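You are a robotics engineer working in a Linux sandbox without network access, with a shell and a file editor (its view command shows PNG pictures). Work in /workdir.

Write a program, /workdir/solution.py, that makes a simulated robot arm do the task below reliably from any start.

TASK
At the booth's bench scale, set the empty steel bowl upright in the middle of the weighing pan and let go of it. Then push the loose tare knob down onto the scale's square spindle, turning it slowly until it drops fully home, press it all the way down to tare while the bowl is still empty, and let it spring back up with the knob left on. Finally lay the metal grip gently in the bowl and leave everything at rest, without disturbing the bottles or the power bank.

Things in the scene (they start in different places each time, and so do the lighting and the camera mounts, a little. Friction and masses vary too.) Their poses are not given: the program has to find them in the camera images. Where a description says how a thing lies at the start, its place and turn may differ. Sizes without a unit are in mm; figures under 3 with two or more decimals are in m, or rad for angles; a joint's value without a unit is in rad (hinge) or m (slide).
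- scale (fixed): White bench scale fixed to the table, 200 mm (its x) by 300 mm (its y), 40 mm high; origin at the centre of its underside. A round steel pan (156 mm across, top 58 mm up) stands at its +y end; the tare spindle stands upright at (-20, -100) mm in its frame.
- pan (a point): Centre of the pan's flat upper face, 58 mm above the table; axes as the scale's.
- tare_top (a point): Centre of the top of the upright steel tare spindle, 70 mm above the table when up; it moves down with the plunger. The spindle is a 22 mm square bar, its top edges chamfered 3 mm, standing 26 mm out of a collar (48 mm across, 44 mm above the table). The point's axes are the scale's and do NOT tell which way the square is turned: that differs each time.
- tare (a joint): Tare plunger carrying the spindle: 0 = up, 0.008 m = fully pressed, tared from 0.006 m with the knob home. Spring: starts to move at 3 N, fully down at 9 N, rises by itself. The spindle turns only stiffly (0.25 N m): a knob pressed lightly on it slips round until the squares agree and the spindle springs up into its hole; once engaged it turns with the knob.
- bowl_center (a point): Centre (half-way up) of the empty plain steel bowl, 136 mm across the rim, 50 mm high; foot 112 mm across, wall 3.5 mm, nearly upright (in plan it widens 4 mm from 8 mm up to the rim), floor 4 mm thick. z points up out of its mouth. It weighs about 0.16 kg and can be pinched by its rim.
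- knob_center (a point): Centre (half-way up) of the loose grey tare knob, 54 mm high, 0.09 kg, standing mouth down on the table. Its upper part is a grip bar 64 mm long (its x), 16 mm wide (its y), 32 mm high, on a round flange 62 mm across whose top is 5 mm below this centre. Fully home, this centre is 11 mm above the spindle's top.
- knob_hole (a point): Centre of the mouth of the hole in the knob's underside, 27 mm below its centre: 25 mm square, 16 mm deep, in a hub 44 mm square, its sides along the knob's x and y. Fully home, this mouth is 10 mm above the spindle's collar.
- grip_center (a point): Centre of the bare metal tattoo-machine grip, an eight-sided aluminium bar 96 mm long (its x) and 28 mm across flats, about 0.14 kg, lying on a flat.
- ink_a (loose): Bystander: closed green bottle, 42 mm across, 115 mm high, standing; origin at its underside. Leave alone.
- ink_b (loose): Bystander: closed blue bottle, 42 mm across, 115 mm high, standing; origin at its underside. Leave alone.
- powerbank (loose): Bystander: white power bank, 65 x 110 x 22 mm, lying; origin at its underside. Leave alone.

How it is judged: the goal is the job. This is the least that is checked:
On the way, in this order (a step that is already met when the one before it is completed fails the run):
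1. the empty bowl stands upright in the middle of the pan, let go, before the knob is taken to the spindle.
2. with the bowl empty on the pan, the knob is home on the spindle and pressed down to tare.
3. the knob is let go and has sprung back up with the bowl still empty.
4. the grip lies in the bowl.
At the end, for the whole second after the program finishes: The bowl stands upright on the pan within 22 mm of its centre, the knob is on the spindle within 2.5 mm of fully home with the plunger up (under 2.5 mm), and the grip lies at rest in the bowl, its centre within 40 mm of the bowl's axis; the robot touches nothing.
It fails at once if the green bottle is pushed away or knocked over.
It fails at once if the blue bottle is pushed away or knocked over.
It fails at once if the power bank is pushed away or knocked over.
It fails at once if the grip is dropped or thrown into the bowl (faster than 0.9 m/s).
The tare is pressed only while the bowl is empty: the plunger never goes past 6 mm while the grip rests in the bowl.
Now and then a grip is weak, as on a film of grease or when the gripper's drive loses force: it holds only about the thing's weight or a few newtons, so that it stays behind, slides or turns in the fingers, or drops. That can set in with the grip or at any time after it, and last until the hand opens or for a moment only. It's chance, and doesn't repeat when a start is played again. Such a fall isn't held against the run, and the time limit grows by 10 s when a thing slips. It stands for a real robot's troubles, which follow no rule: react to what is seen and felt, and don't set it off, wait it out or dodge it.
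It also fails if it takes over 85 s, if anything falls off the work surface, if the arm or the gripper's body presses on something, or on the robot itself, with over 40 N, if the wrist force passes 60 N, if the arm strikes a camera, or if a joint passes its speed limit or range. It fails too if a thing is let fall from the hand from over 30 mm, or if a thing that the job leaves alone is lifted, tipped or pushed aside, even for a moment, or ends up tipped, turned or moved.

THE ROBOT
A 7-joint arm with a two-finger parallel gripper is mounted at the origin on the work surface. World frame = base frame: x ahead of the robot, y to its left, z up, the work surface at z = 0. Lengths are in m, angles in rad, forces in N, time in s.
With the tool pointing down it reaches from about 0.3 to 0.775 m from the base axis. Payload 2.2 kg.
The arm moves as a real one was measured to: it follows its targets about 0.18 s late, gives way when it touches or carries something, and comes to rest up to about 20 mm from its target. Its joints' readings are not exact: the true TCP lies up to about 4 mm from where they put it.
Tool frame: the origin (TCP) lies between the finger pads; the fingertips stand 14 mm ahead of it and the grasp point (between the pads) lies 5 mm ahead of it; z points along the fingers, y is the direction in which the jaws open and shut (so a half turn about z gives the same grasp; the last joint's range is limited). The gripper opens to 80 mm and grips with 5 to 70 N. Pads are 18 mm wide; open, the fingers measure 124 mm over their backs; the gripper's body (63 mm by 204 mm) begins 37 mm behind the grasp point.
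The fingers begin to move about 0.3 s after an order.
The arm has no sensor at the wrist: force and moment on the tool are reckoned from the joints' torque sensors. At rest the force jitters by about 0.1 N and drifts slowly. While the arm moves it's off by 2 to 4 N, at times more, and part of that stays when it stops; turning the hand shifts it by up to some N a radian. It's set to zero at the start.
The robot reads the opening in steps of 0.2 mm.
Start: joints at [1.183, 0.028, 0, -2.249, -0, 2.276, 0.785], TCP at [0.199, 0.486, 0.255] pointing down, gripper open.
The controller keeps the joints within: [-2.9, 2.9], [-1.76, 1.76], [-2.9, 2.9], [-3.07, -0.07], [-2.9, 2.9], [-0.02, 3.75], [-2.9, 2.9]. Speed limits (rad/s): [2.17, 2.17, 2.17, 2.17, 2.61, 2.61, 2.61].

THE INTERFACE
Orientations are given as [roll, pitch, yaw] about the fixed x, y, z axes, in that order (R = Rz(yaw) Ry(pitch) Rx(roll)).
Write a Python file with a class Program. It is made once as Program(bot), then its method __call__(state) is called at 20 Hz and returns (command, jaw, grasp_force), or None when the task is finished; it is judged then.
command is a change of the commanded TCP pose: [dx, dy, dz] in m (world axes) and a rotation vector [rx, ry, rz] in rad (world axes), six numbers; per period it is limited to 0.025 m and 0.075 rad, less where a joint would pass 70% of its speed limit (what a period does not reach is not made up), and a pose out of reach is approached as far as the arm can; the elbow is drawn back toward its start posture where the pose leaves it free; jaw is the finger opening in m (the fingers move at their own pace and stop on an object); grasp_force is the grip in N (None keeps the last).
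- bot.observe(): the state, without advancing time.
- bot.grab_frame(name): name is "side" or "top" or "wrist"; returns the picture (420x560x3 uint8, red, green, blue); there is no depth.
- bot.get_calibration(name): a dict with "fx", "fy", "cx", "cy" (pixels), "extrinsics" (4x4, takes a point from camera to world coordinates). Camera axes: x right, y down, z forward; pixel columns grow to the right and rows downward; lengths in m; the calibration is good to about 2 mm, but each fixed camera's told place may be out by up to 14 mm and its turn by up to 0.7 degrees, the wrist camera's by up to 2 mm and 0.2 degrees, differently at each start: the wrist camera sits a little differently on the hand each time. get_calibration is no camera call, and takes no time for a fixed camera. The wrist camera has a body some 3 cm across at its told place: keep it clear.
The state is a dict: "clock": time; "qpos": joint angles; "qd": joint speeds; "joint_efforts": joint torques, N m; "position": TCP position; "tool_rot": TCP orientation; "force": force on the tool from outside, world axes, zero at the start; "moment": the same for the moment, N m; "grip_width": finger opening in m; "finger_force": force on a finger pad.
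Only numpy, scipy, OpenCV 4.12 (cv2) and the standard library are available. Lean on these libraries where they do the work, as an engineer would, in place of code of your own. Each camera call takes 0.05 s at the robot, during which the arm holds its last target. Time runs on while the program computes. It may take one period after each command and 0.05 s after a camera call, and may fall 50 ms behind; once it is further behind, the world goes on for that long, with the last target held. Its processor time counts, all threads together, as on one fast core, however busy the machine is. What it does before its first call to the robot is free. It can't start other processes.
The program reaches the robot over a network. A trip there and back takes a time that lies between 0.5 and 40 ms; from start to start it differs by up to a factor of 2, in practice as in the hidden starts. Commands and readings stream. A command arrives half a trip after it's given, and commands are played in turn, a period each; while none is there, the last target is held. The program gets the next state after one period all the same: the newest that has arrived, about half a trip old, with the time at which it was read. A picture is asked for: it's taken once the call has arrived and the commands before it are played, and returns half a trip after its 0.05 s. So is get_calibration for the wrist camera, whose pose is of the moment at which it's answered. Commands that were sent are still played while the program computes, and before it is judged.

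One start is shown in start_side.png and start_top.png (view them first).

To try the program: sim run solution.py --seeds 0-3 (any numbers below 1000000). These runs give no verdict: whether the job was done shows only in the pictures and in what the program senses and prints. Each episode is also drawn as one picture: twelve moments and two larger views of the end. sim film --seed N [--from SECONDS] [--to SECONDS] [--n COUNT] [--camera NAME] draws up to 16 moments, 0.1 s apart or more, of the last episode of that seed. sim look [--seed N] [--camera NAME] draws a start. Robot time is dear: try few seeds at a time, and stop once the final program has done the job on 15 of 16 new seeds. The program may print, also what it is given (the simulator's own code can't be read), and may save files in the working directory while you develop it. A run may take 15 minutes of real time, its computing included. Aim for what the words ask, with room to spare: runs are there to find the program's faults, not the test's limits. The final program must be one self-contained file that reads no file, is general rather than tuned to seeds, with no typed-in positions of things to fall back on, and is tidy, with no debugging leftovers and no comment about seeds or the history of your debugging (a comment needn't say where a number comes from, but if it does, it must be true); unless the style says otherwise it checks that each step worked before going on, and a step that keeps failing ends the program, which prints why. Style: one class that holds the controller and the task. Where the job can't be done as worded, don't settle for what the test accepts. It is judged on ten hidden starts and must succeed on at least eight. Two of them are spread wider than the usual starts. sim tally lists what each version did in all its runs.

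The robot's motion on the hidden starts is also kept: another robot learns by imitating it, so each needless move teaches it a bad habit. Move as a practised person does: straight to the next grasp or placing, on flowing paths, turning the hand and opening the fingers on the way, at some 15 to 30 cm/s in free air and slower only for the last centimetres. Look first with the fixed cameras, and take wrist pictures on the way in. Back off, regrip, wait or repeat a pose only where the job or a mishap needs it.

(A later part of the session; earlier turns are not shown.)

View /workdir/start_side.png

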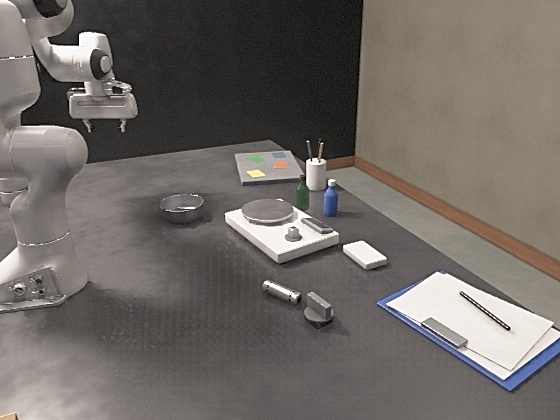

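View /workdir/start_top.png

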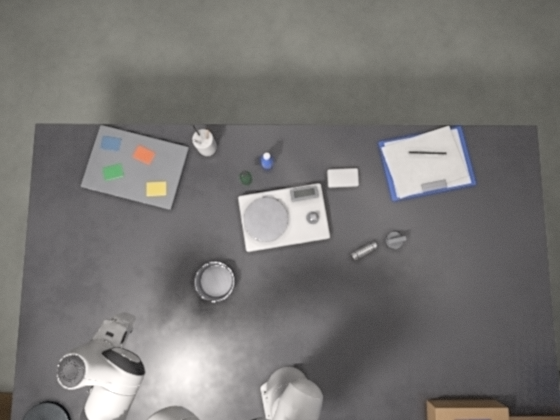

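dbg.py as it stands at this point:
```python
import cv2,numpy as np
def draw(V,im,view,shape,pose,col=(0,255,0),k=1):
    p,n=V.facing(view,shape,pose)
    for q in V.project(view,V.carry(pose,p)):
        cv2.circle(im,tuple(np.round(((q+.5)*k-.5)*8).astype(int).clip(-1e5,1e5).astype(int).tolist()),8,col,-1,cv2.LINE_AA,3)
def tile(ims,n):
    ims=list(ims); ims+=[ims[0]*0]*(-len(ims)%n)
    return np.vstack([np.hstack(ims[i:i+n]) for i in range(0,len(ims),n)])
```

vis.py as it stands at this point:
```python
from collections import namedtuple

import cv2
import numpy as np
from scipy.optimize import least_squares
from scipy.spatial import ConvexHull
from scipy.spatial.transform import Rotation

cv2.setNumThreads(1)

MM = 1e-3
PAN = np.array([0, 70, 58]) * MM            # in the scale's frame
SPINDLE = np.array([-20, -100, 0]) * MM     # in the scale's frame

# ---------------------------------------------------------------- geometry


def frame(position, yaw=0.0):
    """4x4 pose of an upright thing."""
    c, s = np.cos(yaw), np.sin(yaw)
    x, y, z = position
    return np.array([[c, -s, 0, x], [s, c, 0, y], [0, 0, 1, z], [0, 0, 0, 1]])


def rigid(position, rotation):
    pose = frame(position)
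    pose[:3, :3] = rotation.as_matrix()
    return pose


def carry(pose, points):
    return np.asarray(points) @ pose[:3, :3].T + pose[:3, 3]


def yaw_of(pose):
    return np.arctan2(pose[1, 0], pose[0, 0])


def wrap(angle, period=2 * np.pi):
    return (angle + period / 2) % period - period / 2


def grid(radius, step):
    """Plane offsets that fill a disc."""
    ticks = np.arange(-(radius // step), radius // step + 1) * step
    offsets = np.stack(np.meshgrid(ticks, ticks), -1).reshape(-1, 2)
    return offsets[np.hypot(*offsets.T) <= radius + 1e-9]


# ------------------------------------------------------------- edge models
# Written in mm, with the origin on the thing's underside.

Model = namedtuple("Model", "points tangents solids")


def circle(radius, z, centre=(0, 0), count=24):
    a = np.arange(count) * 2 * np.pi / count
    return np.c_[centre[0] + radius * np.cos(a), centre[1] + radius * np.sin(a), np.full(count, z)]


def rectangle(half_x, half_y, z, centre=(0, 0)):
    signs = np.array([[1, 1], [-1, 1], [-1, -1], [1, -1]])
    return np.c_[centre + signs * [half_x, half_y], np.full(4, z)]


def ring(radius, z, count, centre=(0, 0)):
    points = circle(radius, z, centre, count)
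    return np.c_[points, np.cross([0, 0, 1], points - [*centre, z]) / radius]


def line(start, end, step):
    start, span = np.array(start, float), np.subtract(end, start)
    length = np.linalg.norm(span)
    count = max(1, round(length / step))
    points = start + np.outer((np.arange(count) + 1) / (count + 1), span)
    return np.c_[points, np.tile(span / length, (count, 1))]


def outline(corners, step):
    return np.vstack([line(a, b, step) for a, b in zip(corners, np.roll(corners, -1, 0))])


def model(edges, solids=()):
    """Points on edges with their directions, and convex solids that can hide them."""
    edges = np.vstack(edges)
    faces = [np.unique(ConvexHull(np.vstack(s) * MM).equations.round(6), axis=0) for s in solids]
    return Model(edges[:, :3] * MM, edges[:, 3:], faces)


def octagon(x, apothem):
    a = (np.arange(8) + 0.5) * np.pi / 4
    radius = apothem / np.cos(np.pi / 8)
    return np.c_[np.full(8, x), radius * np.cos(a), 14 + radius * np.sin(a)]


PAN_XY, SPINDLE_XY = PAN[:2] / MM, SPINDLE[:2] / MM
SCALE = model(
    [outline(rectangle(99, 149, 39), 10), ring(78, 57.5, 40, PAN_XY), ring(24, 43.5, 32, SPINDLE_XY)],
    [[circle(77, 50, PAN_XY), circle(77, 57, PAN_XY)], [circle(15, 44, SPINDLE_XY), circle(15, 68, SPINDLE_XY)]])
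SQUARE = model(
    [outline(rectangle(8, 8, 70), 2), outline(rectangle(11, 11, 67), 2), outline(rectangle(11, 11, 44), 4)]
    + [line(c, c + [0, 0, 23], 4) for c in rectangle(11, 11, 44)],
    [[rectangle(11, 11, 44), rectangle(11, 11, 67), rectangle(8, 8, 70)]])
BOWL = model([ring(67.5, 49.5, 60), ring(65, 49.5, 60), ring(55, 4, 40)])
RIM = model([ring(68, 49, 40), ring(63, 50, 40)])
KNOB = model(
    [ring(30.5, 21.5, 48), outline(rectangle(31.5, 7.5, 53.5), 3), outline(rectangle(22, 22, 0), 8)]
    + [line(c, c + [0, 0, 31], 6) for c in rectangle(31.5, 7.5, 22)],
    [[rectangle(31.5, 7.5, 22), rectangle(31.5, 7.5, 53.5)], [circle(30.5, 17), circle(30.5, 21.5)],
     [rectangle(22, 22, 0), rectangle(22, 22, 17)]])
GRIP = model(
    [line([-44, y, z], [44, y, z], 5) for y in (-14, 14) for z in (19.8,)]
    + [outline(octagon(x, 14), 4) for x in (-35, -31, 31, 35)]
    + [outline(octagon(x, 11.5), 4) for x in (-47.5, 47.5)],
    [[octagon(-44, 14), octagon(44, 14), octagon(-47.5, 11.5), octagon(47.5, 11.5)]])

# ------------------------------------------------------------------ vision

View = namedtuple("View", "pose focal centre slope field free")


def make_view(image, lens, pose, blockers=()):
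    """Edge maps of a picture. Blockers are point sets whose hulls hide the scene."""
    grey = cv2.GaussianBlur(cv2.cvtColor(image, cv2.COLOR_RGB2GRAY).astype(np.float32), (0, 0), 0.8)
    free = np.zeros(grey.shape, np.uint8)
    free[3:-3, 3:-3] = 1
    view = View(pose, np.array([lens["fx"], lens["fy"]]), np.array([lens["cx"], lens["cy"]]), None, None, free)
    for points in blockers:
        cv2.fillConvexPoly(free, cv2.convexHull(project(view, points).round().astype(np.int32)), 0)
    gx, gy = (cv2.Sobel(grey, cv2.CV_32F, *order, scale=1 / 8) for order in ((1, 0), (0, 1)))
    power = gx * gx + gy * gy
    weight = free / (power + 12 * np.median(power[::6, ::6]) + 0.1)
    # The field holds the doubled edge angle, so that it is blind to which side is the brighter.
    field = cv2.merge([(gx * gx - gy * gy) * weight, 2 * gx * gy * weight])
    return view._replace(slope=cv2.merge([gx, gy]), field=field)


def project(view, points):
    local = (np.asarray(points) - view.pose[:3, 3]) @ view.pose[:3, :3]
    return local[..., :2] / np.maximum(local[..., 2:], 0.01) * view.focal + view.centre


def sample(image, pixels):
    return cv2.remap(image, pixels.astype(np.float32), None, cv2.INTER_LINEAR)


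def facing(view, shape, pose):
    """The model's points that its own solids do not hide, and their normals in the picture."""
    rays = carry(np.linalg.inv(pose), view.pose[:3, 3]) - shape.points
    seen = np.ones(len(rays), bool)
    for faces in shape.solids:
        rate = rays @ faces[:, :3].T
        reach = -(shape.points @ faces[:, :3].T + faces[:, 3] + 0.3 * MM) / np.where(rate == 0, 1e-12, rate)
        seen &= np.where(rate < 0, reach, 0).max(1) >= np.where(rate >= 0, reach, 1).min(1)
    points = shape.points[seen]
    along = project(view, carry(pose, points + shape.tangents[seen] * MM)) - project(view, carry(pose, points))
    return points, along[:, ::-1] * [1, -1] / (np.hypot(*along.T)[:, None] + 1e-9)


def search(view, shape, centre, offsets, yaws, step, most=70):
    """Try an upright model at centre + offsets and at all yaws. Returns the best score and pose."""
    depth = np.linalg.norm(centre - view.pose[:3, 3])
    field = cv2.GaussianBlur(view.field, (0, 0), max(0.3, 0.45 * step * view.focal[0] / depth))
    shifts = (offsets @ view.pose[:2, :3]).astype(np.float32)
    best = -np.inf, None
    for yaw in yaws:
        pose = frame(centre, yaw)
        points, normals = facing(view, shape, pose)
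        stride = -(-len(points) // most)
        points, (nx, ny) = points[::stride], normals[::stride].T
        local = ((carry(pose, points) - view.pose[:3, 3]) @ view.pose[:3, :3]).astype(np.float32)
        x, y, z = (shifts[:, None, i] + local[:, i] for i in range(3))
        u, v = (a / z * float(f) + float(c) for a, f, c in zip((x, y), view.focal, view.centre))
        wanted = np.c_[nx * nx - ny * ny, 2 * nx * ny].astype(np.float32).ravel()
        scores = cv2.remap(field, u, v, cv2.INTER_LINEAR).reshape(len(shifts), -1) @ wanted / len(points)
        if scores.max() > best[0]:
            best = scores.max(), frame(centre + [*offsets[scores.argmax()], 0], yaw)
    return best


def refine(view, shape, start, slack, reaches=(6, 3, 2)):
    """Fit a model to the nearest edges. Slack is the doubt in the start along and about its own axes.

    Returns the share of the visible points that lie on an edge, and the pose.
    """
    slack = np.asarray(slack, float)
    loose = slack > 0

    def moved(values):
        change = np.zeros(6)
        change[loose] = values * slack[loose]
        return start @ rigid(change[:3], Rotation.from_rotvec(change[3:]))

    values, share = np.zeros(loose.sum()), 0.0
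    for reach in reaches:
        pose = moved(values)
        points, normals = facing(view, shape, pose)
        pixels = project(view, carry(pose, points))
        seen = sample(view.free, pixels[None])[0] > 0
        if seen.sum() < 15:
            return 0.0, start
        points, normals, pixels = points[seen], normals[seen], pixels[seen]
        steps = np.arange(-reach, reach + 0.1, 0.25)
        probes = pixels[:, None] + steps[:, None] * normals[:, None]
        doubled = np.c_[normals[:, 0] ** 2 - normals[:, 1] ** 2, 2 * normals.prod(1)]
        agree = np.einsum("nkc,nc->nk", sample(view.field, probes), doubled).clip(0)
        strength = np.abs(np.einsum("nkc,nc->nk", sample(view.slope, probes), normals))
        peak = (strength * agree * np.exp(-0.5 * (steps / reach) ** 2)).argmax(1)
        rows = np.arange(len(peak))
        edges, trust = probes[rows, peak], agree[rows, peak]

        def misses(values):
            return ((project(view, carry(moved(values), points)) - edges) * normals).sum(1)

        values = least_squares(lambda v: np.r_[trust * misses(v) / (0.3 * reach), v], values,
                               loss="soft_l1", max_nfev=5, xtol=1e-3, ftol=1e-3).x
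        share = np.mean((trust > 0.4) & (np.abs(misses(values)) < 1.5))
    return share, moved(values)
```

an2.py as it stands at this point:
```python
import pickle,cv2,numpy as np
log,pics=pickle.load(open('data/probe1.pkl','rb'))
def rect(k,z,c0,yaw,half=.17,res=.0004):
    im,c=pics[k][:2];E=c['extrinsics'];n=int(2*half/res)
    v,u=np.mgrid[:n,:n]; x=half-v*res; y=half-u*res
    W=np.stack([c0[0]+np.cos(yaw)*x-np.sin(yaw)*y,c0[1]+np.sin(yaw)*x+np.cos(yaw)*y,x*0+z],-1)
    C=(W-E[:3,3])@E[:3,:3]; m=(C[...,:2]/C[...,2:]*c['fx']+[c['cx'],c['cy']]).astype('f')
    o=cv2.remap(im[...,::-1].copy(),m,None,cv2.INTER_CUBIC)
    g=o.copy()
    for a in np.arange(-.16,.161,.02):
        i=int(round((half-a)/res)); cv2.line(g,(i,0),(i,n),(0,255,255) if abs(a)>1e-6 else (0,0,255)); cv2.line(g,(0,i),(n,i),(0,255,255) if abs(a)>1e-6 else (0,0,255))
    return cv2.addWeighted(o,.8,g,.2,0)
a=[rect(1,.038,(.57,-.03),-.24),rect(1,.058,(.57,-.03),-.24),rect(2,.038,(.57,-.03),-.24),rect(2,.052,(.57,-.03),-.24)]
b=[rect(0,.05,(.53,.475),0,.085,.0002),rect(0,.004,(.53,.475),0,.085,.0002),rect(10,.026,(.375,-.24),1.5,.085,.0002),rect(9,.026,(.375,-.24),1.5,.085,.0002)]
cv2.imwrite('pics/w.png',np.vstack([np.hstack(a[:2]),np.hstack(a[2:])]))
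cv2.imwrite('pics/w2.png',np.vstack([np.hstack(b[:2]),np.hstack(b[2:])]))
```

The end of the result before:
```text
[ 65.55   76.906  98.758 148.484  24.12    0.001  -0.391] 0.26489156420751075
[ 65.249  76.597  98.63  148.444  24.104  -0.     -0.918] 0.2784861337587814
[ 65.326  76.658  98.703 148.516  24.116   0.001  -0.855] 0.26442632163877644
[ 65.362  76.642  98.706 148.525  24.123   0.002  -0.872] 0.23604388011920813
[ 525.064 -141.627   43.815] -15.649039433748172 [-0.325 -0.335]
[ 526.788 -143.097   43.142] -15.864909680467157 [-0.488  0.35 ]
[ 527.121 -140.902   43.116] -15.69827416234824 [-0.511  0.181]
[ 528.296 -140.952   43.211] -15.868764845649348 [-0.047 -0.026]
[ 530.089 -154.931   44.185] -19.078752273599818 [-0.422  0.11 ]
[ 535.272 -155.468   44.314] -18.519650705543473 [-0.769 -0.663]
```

```bash
cd /workdir; python3 - <<'E'
s=open('vis.py').read()
s=s.replace('[0, 70, 58]','[0, 65, 58]').replace('rectangle(99, 149, 39), 10), ring(78, 57.5','rectangle(98.7, 148.5, 39), 10), ring(76.7, 57.5').replace('circle(77, 50, PAN_XY), circle(77, 57, PAN_XY)','circle(76, 50, PAN_XY), circle(76, 57, PAN_XY)')
a=s.index('GRIP = model('); b=s.index('# ------------------------------------------------------------------ vision')
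s=s[:a]+'''GRIP = model(
    [line([-44, y, 17], [44, y, 17], 6) for y in (-14.2, 14.2)]
    + [outline(slot(x, roll), 2.7) for x in (-33, 33) for roll in np.arange(-2, 3) * np.pi / 4]
    + [outline(octagon(x, 11.5), 5) for x in (-47.5, 47.5)],
    [[octagon(-44, 14), octagon(44, 14), octagon(-47.5, 11.5), octagon(47.5, 11.5)]])
GRIP_OUTLINE = model([outline(rectangle(47, 12, 20), 4)])

'''+s[b:]
s=s.replace('''PAN_XY, SPINDLE_XY =''','''def slot(x, roll):
    """One of the dark marks that ring the grip near its ends."""
    return Rotation.from_rotvec([roll, 0, 0]).apply(rectangle(2, 4, 14.2, (x, 0))) + [0, 0, 14]


PAN_XY, SPINDLE_XY =''')
open('vis.py','w').write(s)
E
cat > t3.py <<'E'
import pickle,time,vis as V,sys
from vis import *
from dbg import *
np.set_printoptions(precision=1,suppress=True,linewidth=200)
def tiles(size):
    t=np.arange(-.8,.81,size); c=np.stack(np.meshgrid(t,t),-1).reshape(-1,2); r=np.hypot(*c.T)
    return c[(r>.3)&(r<.82)&(c[:,0]>.1)]
def survey(v,m,yaws,step,size,most):
    k=np.arange(-size/2,size/2,step); off=np.stack(np.meshgrid(k,k),-1).reshape(-1,2)
    res=[search(v,m,np.r_[c,0],off,yaws,step,most) for c in tiles(size)]
    res.sort(key=lambda r:-r[0]); out=[]
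    for s,p in res:
        if all(np.linalg.norm(p[:2,3]-q[:2,3])>.04 for _,q in out): out.append((s,p))
        if len(out)==4: break
    return out
ims=[]
for s in range(24):
    d=pickle.load(open(f'data/start_{s}.pkl','rb'));c=d['top_cal'];v=make_view(d['top'],c,c['extrinsics'])
    o=cv2.resize(d['top'][...,::-1],None,fx=1.3,fy=1.3);txt=''
    for n,m,ys,st,sz,col in [('scale',SCALE,np.arange(0,6.28,.1),.012,.4,(0,255,0)),('bowl',BOWL,[0],.005,.2,(255,0,0)),('knob',KNOB,np.arange(0,3.14,.26),.004,.2,(0,0,255)),('grip',GRIP_OUTLINE,np.arange(0,3.14,.17),.005,.2,(0,255,255))]:
        t=time.time();r=survey(v,m,ys,st,sz,50)
        r=[search(v,m,p[:3,3],grid(st,.0015),yaw_of(p)+np.linspace(-1,1,7)*(ys[1] if len(ys)>1 else 0),.002,200) for _,p in r]; r.sort(key=lambda r:-r[0])
        txt+=' %s %.2f %.2f %s (%.2fs)'%(n,r[0][0],r[1][0],r[0][1][:2,3]*1e3,time.time()-t)
        draw(V,o,v,m,r[0][1],col,1.3)
        if n in('scale','bowl'):
            pts=carry(r[0][1],(rectangle(108,158,39) if n=='scale' else circle(76,50))*MM); cv2.fillConvexPoly(v.field,project(v,pts).round().astype(np.int32),(0,0))
    print(s,txt);ims.append(o[130:500,90:620])
cv2.imwrite('pics/w.png',tile(ims,4))
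E
OMP_NUM_THREADS=1 python3 t3.py
```

View /workdir/pics/w.png

```text
0  scale 0.90 0.35 [579.5 -42.5] (0.31s) bowl 0.86 0.32 [535. 477.] (0.06s) knob 0.73 0.51 [ 532. -316.] (0.41s) grip 0.83 0.70 [ 371.5 -237. ] (0.29s)
1  scale 0.88 0.40 [566. 163.] (0.31s) bowl 0.75 0.24 [473.5 403.5] (0.04s) knob 0.68 0.50 [ 393.5 -250.5] (0.39s) grip 0.81 0.70 [ 523.5 -258.5] (0.30s)
2  scale 0.88 0.39 [530.   98.5] (0.31s) bowl 0.92 0.38 [517.  376.5] (0.04s) knob 0.76 0.47 [ 561.5 -346.5] (0.38s) grip 0.85 0.74 [ 418.5 -250. ] (0.29s)
3  scale 0.90 0.38 [579.5  71.5] (0.33s) bowl 0.85 0.32 [421.5 418.5] (0.05s) knob 0.71 0.49 [ 629.5 -271. ] (0.44s) grip 0.84 0.71 [ 336.5 -290. ] (0.35s)
4  scale 0.90 0.41 [492.5 128.5] (0.35s) bowl 0.70 0.31 [503.5 389.5] (0.05s) knob 0.71 0.49 [ 449.5 -254.5] (0.44s) grip 0.85 0.59 [ 568.5 -348.5] (0.35s)
5  scale 0.91 0.35 [604.5  28. ] (0.35s) bowl 0.88 0.21 [547.  318.5] (0.05s) knob 0.61 0.45 [ 363.  -378.5] (0.45s) grip 0.80 0.65 [ 596.5 -323.5] (0.35s)
6  scale 0.85 0.31 [610.5 112. ] (0.34s) bowl 0.69 0.28 [428.5 470. ] (0.05s) knob 0.68 0.48 [ 489.5 -305. ] (0.44s) grip 0.85 0.67 [ 553.  -246.5] (0.35s)
7  scale 0.92 0.44 [494. 139.] (0.35s) bowl 0.82 0.33 [391.5 411.5] (0.05s) knob 0.65 0.51 [ 501.5 -329. ] (0.44s) grip 0.87 0.70 [ 616.5 -308.5] (0.34s)
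8  scale 0.89 0.35 [640.5 103. ] (0.35s) bowl 0.73 0.29 [528.5 445.5] (0.05s) knob 0.61 0.48 [ 322.5 -405. ] (0.43s) grip 0.88 0.68 [ 513.5 -353.5] (0.34s)
9  scale 0.91 0.35 [643.5 -99.5] (0.35s) bowl 0.92 0.36 [451.5 512. ] (0.05s) knob 0.66 0.51 [ 540. -344.] (0.43s) grip 0.82 0.63 [ 448.  -323.5] (0.35s)
10  scale 0.92 0.31 [601.5  73. ] (0.34s) bowl 0.69 0.27 [361.5 326.5] (0.05s) knob 0.71 0.50 [ 570.5 -306.5] (0.44s) grip 0.82 0.69 [ 387. -410.] (0.34s)
11  scale 0.92 0.38 [492.5 110.5] (0.36s) bowl 0.75 0.37 [440.  441.5] (0.05s) knob 0.60 0.48 [ 444. -444.] (0.44s) grip 0.87 0.65 [ 521.5 -370. ] (0.31s)
12  scale 0.90 0.39 [536.   77.5] (0.29s) bowl 0.74 0.25 [485. 372.] (0.04s) knob 0.62 0.45 [ 619.  -305.5] (0.41s) grip 0.84 0.67 [ 348.  -301.5] (0.29s)
13  scale 0.86 0.26 [573.5 -33.5] (0.33s) bowl 0.88 0.24 [500. 287.] (0.05s) knob 0.68 0.48 [ 650.5 -264. ] (0.44s) grip 0.82 0.69 [ 481.5 -365. ] (0.34s)
14  scale 0.88 0.33 [618.  -60.5] (0.33s) bowl 0.80 0.52 [535.  323.5] (0.05s) knob 0.58 0.52 [ 537.5 -308. ] (0.44s) grip 0.87 0.71 [ 463.5 -206.5] (0.34s)
15  scale 0.90 0.31 [515.  43.] (0.34s) bowl 0.76 0.35 [384.5 318.5] (0.05s) knob 0.53 0.50 [ 521.5 -316. ] (0.44s) grip 0.79 0.66 [ 518.5 -311.5] (0.34s)
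16  scale 0.93 0.33 [542.  61.] (0.35s) bowl 0.67 0.33 [453.5 363.5] (0.05s) knob 0.63 0.51 [ 580. -272.] (0.44s) grip 0.77 0.71 [ 462.  -351.5] (0.34s)
17  scale 0.91 0.32 [557.   50.5] (0.35s) bowl 0.87 0.39 [405.  408.5] (0.05s) knob 0.72 0.48 [ 505.5 -353.5] (0.44s) grip 0.83 0.69 [ 421.5 -341.5] (0.34s)
18  scale 0.84 0.29 [587.  -27.5] (0.34s) bowl 0.71 0.22 [578.5 301.5] (0.05s) knob 0.69 0.53 [ 461.5 -437. ] (0.44s) grip 0.83 0.60 [ 525.  -336.5] (0.34s)
19  scale 0.93 0.26 [600.  52.] (0.33s) bowl 0.76 0.26 [498.5 488.5] (0.05s) knob 0.52 0.48 [ 445.  -282.5] (0.43s) grip 0.73 0.69 [ 575.  -411.5] (0.34s)
20  scale 0.90 0.31 [627.  -75.5] (0.33s) bowl 0.75 0.29 [502. 260.] (0.05s) knob 0.66 0.48 [ 361.5 -472. ] (0.43s) grip 0.84 0.68 [ 500. -387.] (0.34s)
21  scale 0.95 0.28 [675.   89.5] (0.34s) bowl 0.88 0.30 [465.  303.5] (0.05s) knob 0.75 0.48 [ 526.5 -432. ] (0.44s) grip 0.80 0.71 [ 408.5 -280. ] (0.35s)
22  scale 0.89 0.36 [543.5  23.5] (0.35s) bowl 0.89 0.25 [502. 295.] (0.05s) knob 0.65 0.49 [ 654.5 -261.5] (0.44s) grip 0.82 0.69 [ 518.5 -296.5] (0.35s)
23  scale 0.90 0.24 [667.5  11.5] (0.34s) bowl 0.76 0.32 [433.5 340.5] (0.05s) knob 0.80 0.49 [ 400.  -318.5] (0.44s) grip 0.85 0.70 [ 631.5 -306.5] (0.34s)
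```

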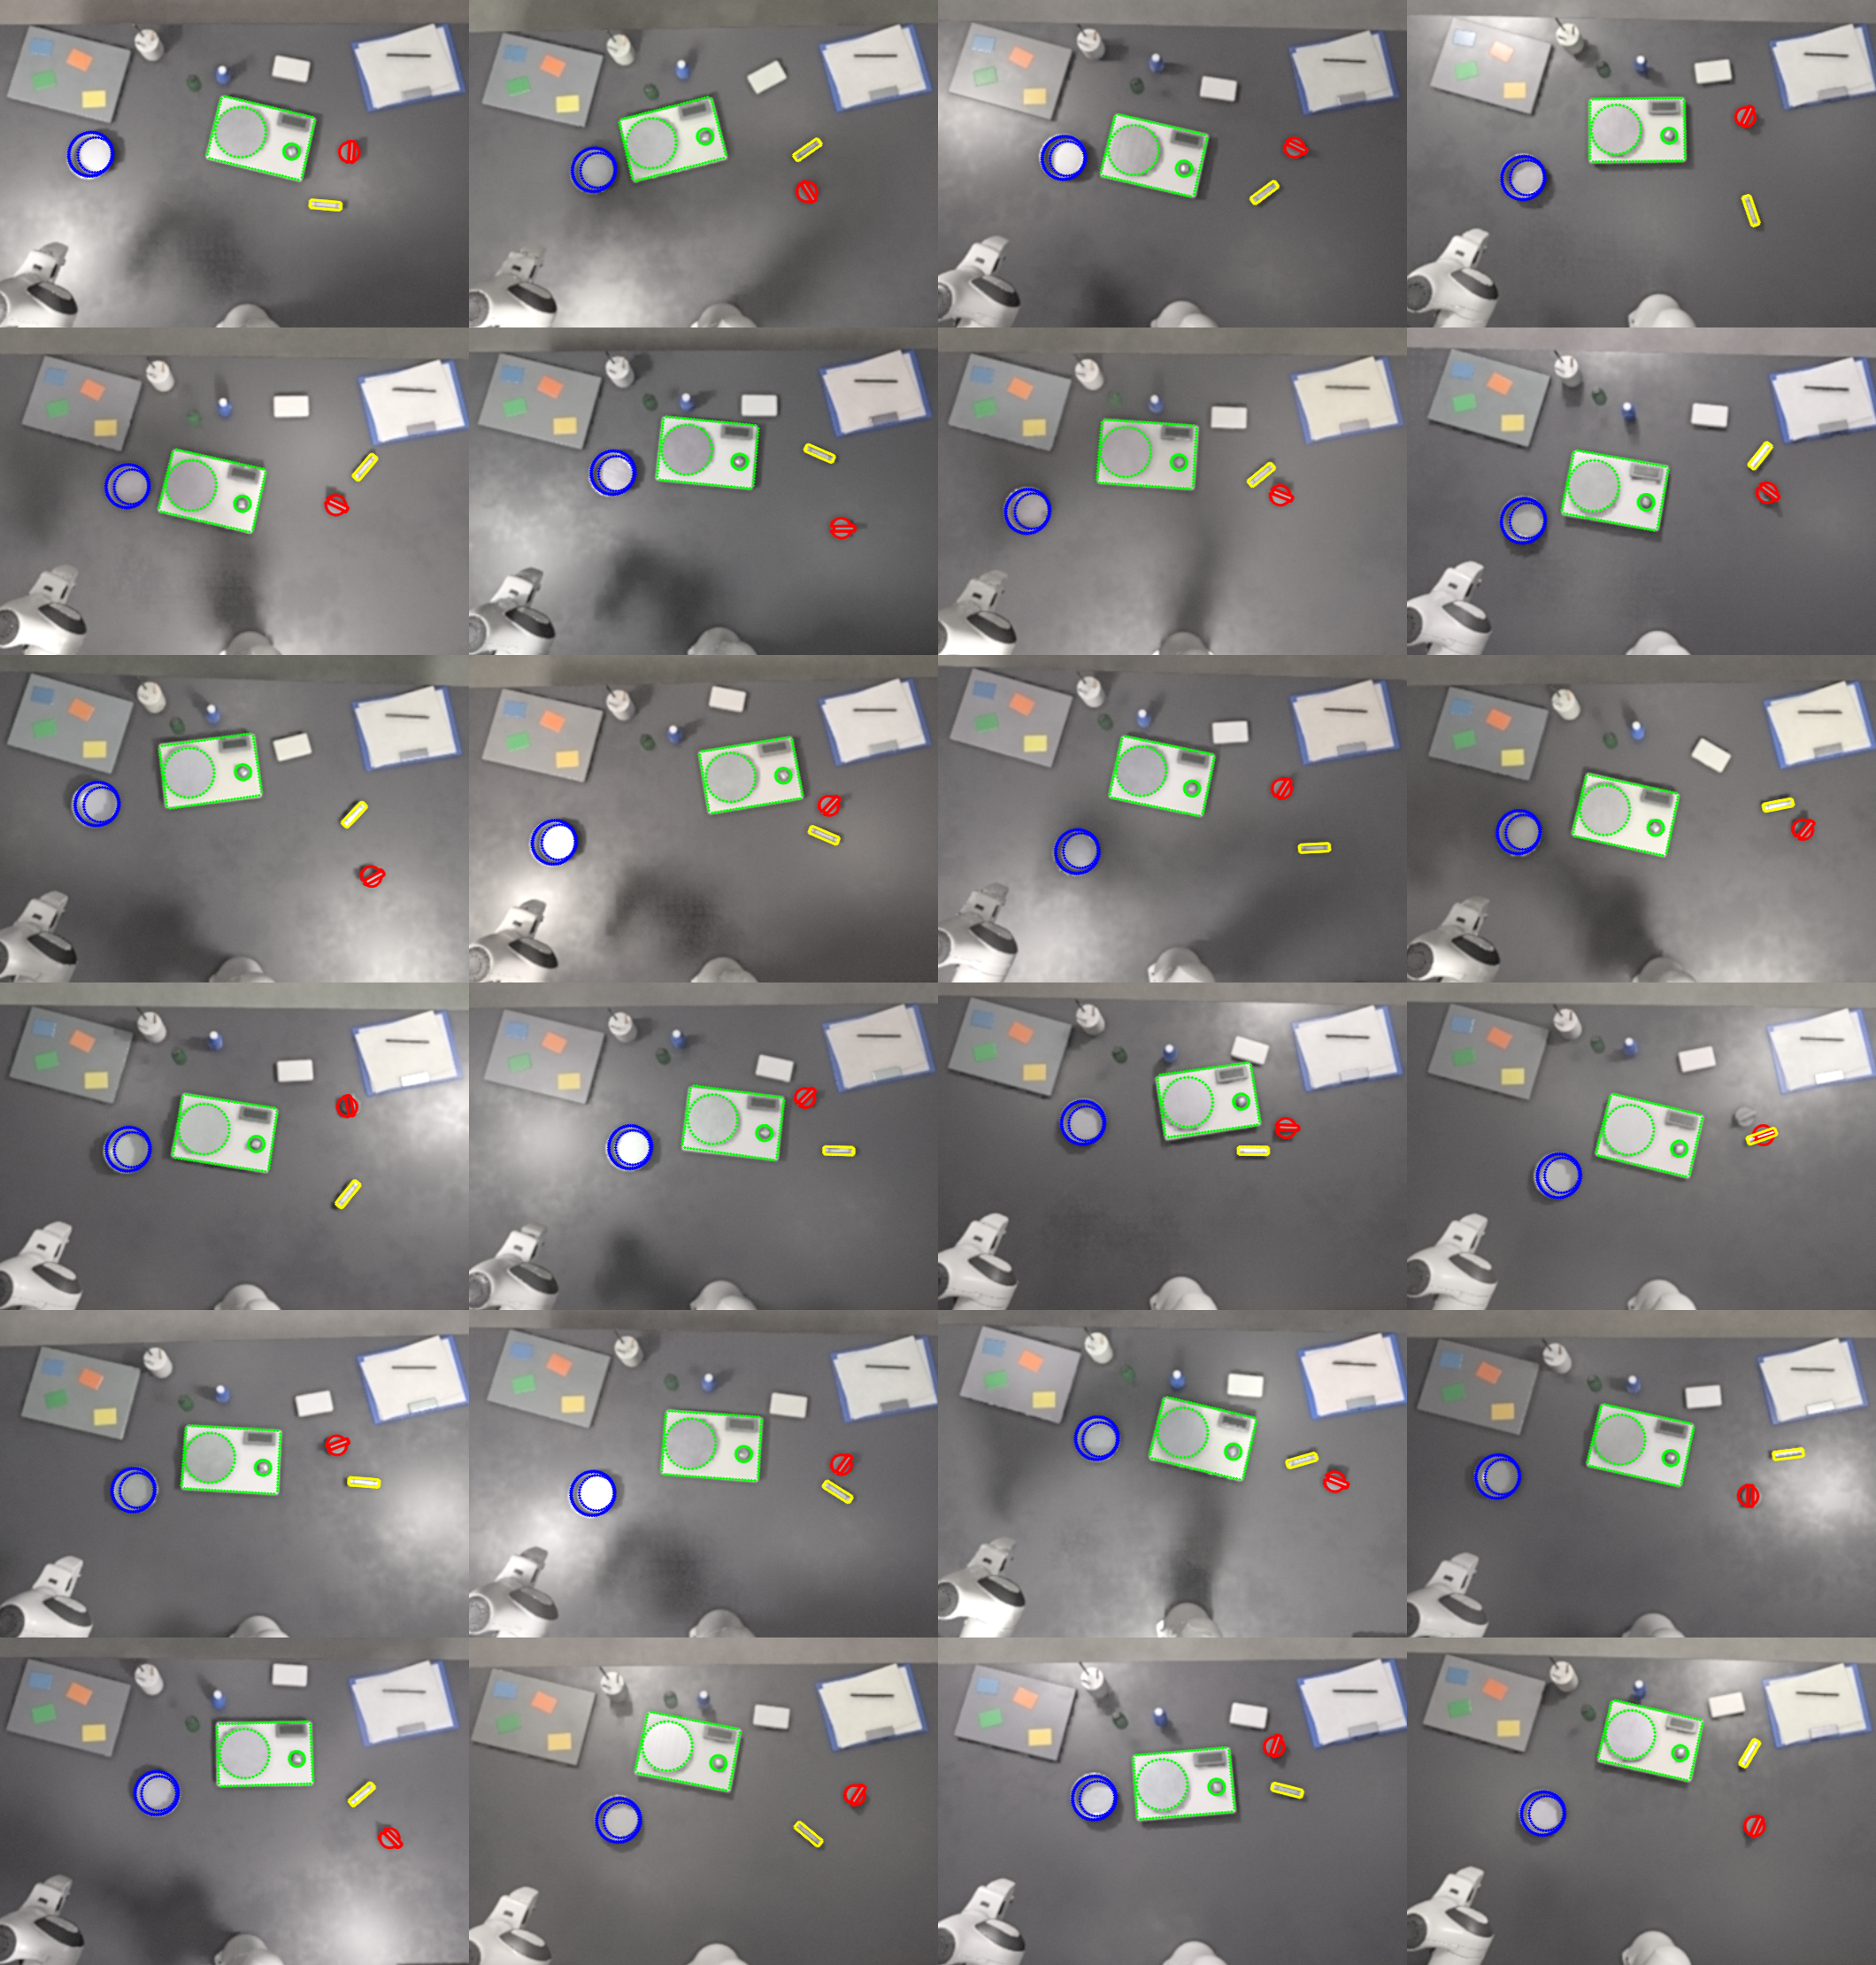

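```bash
cd /workdir; python3 - <<'E'
s=open('vis.py').read()
s=s.replace('''GRIP_OUTLINE = model([outline(rectangle(47, 12, 20), 4)])
''','''GRIP_OUTLINE = model([outline(rectangle(47, 12, 20), 4), outline(rectangle(47, 12, 20), 8)[[]]])
BANK = model([outline(rectangle(32.5, 55, 21), 6)])
''').replace(", outline(rectangle(47, 12, 20), 8)[[]]","")
s+='''

def sweep(view, shape, places, yaws, step, level=0.0, count=4):
    """The best few distinct matches of a model among many places, as (score, pose) pairs."""
    size = np.abs(shape.points[:, :2]).max() * view.focal[0] / view.pose[2, 3]
    busy = cv2.blur(cv2.magnitude(*cv2.split(view.field)), (int(2.4 * size),) * 2)
    pixels = project(view, np.c_[places, np.full(len(places), level + shape.points[:, 2].mean())])
    busy = sample(busy, pixels[:, None].repeat(2, 1)[:32000])[:, 0] if 0 else busy[tuple(pixels.astype(int).clip(0, np.array(busy.shape[::-1]) - 1).T[::-1])]
    places = places[busy > 1.4 * np.quantile(busy[busy > 0], 0.25)]
    tiles = np.round(places / (40 * step)) @ [1, 1000]
    found = []
    for tile in np.unique(tiles):
        centre = places[tiles == tile].mean(0)
        found.append(search(view, shape, np.r_[centre, level], places[tiles == tile] - centre, yaws, step, 50))
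    found.sort(key=lambda match: -match[0])
    near = np.linspace(-1, 1, 7) * yaws[1] if len(yaws) > 1 else np.zeros(1)
    return [search(view, shape, pose[:3, 3], grid(step, step / 3), yaw_of(pose) + near, step / 2.5, 200)
            for _, pose in found[:count]]
'''
open('vis.py','w').write(s)
E
cat > t3.py <<'E'
import pickle,time,vis as V,sys
from vis import *
from dbg import *
np.set_printoptions(precision=0,suppress=True,linewidth=200)
def table(step):
    p=grid(.86,step); return p[(np.hypot(*p.T)>.29)&(p[:,0]>.15)]
def blank(v,pts): cv2.fillConvexPoly(v.field,cv2.convexHull(project(v,pts).round().astype(np.int32)),(0,0))
ims=[];ims2=[]
for s in range(24):
    d=pickle.load(open(f'data/start_{s}.pkl','rb'));c=d['top_cal'];v=make_view(d['top'],c,c['extrinsics']);c=d['side_cal'];w=make_view(d['side'],c,c['extrinsics'].copy())
    o=cv2.resize(d['top'][...,::-1],None,fx=1.3,fy=1.3);o2=cv2.resize(d['side'][...,::-1],None,fx=1.3,fy=1.3);txt='';T=time.time()
    for n,m,m2,ys,st,col,box in [('scale',SCALE,SCALE,np.arange(0,6.28,.12),.014,(0,255,0),rectangle(108,158,39)),('bowl',BOWL,RIM,[0],.005,(255,0,0),circle(76,50)),('bank',BANK,BANK,np.arange(0,3.14,.2),.008,(255,0,255),rectangle(42,64,20)),('grip',GRIP_OUTLINE,GRIP,np.arange(0,3.14,.17),.005,(0,255,255),rectangle(54,20,15)),('knob',KNOB,KNOB,np.arange(0,3.14,.26),.004,(0,0,255),circle(35,20))]:
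        t=time.time();r=sweep(v,m,table(st),ys,st)
        if n=='scale':
            r.sort(key=lambda r:-r[0]);p=r[0][1];s2,q=search(w,m,p[:3,3],grid(.09,.004),[yaw_of(p)],.004);s2,q=search(w,m,q[:3,3],grid(.006,.0015),[yaw_of(p)],.002,200);w.pose[:3,3]+=p[:3,3]-q[:3,3]; txt+=str((p[:2,3]-q[:2,3])*1e3)
        r=[(a,)+search(w,m2,p[:3,3],grid(.02,.002),yaw_of(p)+np.linspace(-.2,.2,5),.002,150)+(p,) for a,p in r]; r.sort(key=lambda r:-r[0]-r[1])
        b=r[0];oth=[x for x in r if np.linalg.norm(x[3][:2,3]-b[3][:2,3])>.04]+[(0,0)]
        txt+=' %s %.2f+%.2f|%.2f+%.2f'%(n,b[0],b[1],*oth[0][:2])
        if n in('knob','grip'): txt+=str((b[2][:2,3]-b[3][:2,3])*1e3)
        draw(V,o,v,m,b[3],col,1.3);draw(V,o2,w,m2,b[2],col,1.3);blank(v,carry(b[3],box*MM))
    print(s,txt,'%.2f'%(time.time()-T));
    rgb=cv2.GaussianBlur(d['top'].astype('f'),(0,0),1.5);rgb/=np.median(rgb[150:350,100:450].reshape(-1,3),axis=0)
    R,G,B=cv2.split(rgb);ch=np.maximum(G-np.maximum(R,B),B-np.maximum(R,G))/(rgb.max(2)+.2)
    mask=cv2.morphologyEx((ch>.1).astype('u1'),cv2.MORPH_OPEN,np.ones((5,5),'u1'))
    n,_,stt,cen=cv2.connectedComponentsWithStats(mask)
    for a,cc in zip(stt[1:],cen[1:]):
        if max(a[2:4])<24: cv2.circle(o,(int(cc[0]*1.3),int(cc[1]*1.3)),12,(0,128,255),2)
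    ims.append(o[130:400,90:620]);ims2.append(o2[190:520,170:570])
cv2.imwrite('pics/w.png',tile(ims,4));cv2.imwrite('pics/w2.png',tile(ims2,5))
E
OMP_NUM_THREADS=1 python3 t3.py
```

View /workdir/pics/w.png

```text
0 [20. 19.] scale 0.87+0.86|0.34+0.31 bowl 0.86+0.61|0.41+0.12 bank 0.96+0.87|0.57+0.61 grip 0.83+0.45|0.70+0.15[6. 6.] knob 0.73+0.72|0.39+0.20[6. 6.] 1.47
1 [-5. 52.] scale 0.84+0.79|0.37+0.44 bowl 0.75+0.55|0.36+0.11 bank 0.95+0.92|0.58+0.65 grip 0.84+0.30|0.81+0.29[-2.  8.] knob 0.69+0.71|0.50+0.26[2. 8.] 1.32
2 [ 0. -9.] scale 0.84+0.72|0.36+0.32 bowl 0.92+0.83|0.40+0.18 bank 0.96+0.94|0.51+0.48 grip 0.85+0.32|0.74+0.12[-2.  2.] knob 0.76+0.72|0.46+0.07[0. 4.] 1.27
3 [ 4. 18.] scale 0.84+0.80|0.26+0.23 bowl 0.85+0.61|0.36+0.24 bank 0.96+0.92|0.48+0.45 grip 0.84+0.35|0.66+0.20[ 6. 18.] knob 0.72+0.80|0.39+0.27[ 0. 20.] 1.40
4 [ 0. 13.] scale 0.85+0.86|0.23+0.31 bowl 0.69+0.68|0.39+0.16 bank 0.95+0.88|0.44+0.47 grip 0.85+0.29|0.57+0.12[ 0. -4.] knob 0.71+0.76|0.34+0.27[ 4. -2.] 1.40
5 [  3. -15.] scale 0.87+0.69|0.34+0.37 bowl 0.88+0.75|0.34+0.19 bank 0.95+0.91|0.45+0.45 grip 0.79+0.50|0.68+0.14[  6. -10.] knob 0.61+0.81|0.33+0.31[  4. -12.] 1.11
6 [-12. -22.] scale 0.82+0.70|0.28+0.21 bowl 0.69+0.54|0.33+0.14 bank 0.96+0.88|0.51+0.59 grip 0.85+0.30|0.65+0.13[2. 0.] knob 0.67+0.62|0.35+0.21[-4. -2.] 0.95
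7 [15. -8.] scale 0.88+0.86|0.28+0.26 bowl 0.82+0.57|0.28+0.29 bank 0.95+0.94|0.58+0.34 grip 0.87+0.29|0.60+0.38[0. 4.] knob 0.66+0.77|0.37+0.33[6. 4.] 1.06
8 [ 7. 24.] scale 0.84+0.77|0.28+0.24 bowl 0.73+0.89|0.36+0.14 bank 0.96+0.90|0.52+0.60 grip 0.88+0.22|0.56+0.37[ 2. 12.] knob 0.61+0.77|0.48+0.02[ 4. 14.] 1.43
9 [31. 10.] scale 0.86+0.79|0.28+0.29 bowl 0.92+0.73|0.28+0.20 bank 0.48+0.44|0.44+0.46 grip 0.82+0.45|0.67+0.13[4. 2.] knob 0.66+0.76|0.48+0.14[6. 4.] 1.45
10 [  0. -18.] scale 0.89+0.70|0.28+0.17 bowl 0.69+0.60|0.27+0.21 bank 0.96+0.92|0.55+0.65 grip 0.82+0.39|0.70+0.14[ 4. -4.] knob 0.71+0.78|0.33+0.31[ 4. -2.] 1.04
11 [-20. -19.] scale 0.86+0.78|0.23+0.26 bowl 0.74+0.80|0.34+0.06 bank 0.95+0.95|0.55+0.62 grip 0.87+0.39|0.61+0.11[ 8. -6.] knob 0.60+0.76|0.35+0.27[ 0. -8.] 1.09
12 [20.  6.] scale 0.88+0.88|0.30+0.23 bowl 0.74+0.88|0.35+0.23 bank 0.95+0.91|0.53+0.69 grip 0.84+0.32|0.65+0.15[6. 2.] knob 0.63+0.75|0.36+0.27[ 14. -10.] 1.36
13 [21. 14.] scale 0.83+0.88|0.26+0.25 bowl 0.88+0.76|0.00+0.00 bank 0.95+0.93|0.50+0.14 grip 0.82+0.38|0.68+0.12[2. 4.] knob 0.68+0.70|0.40+0.29[2. 4.] 1.05
14 [13. 26.] scale 0.84+0.79|0.24+0.25 bowl 0.79+0.63|0.25+0.03 bank 0.90+0.88|0.51+0.44 grip 0.87+0.39|0.71+0.15[2. 2.] knob 0.58+0.62|0.39+0.22[2. 6.] 1.58
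15 [ 7. 18.] scale 0.86+0.90|0.27+0.32 bowl 0.76+0.88|0.30+0.18 bank 0.96+0.90|0.55+0.65 grip 0.79+0.36|0.68+0.15[0. 6.] knob 0.39+0.27|0.39+0.11[-18.   8.] 1.46
16 [-12.  -6.] scale 0.90+0.82|0.29+0.28 bowl 0.68+0.81|0.30+0.17 bank 0.95+0.92|0.55+0.65 grip 0.77+0.53|0.58+0.36[2. 0.] knob 0.63+0.75|0.37+0.29[0. 4.] 1.51
17 [-5. 24.] scale 0.87+0.66|0.26+0.14 bowl 0.87+0.69|0.39+0.22 bank 0.95+0.91|0.52+0.60 grip 0.83+0.40|0.68+0.14[0. 8.] knob 0.72+0.71|0.48+0.09[ 2. 10.] 2.04
18 [  0. -10.] scale 0.80+0.77|0.25+0.24 bowl 0.71+0.58|0.43+0.14 bank 0.95+0.89|0.50+0.24 grip 0.83+0.36|0.56+0.34[-2. -8.] knob 0.69+0.77|0.34+0.29[-2. -6.] 1.33
19 [12. 12.] scale 0.89+0.79|0.25+0.16 bowl 0.76+0.76|0.00+0.00 bank 0.95+0.93|0.49+0.67 grip 0.73+0.40|0.52+0.34[10.  2.] knob 0.60+0.79|0.46+0.08[  2. -16.] 1.55
20 [ 3. -1.] scale 0.84+0.77|0.17+0.18 bowl 0.75+0.88|0.29+0.25 bank 0.53+0.65|0.47+0.48 grip 0.84+0.27|0.67+0.15[4. 8.] knob 0.66+0.79|0.40+0.10[6. 8.] 1.50
21 [33. 47.] scale 0.90+0.88|0.27+0.15 bowl 0.87+0.63|0.43+0.21 bank 0.96+0.92|0.55+0.58 grip 0.79+0.39|0.60+0.35[12. 12.] knob 0.75+0.75|0.37+0.28[ 6. 16.] 1.16
22 [ -5. -16.] scale 0.83+0.79|0.30+0.33 bowl 0.89+0.72|0.00+0.00 bank 0.95+0.90|0.50+0.42 grip 0.82+0.40|0.71+0.16[-4. 18.] knob 0.65+0.68|0.39+0.25[-2. -2.] 1.23
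23 [24.  3.] scale 0.85+0.88|0.25+0.30 bowl 0.76+0.68|0.32+0.20 bank 0.96+0.92|0.51+0.54 grip 0.85+0.23|0.70+0.14[12.  8.] knob 0.80+0.79|0.36+0.21[12. -2.] 1.20
```

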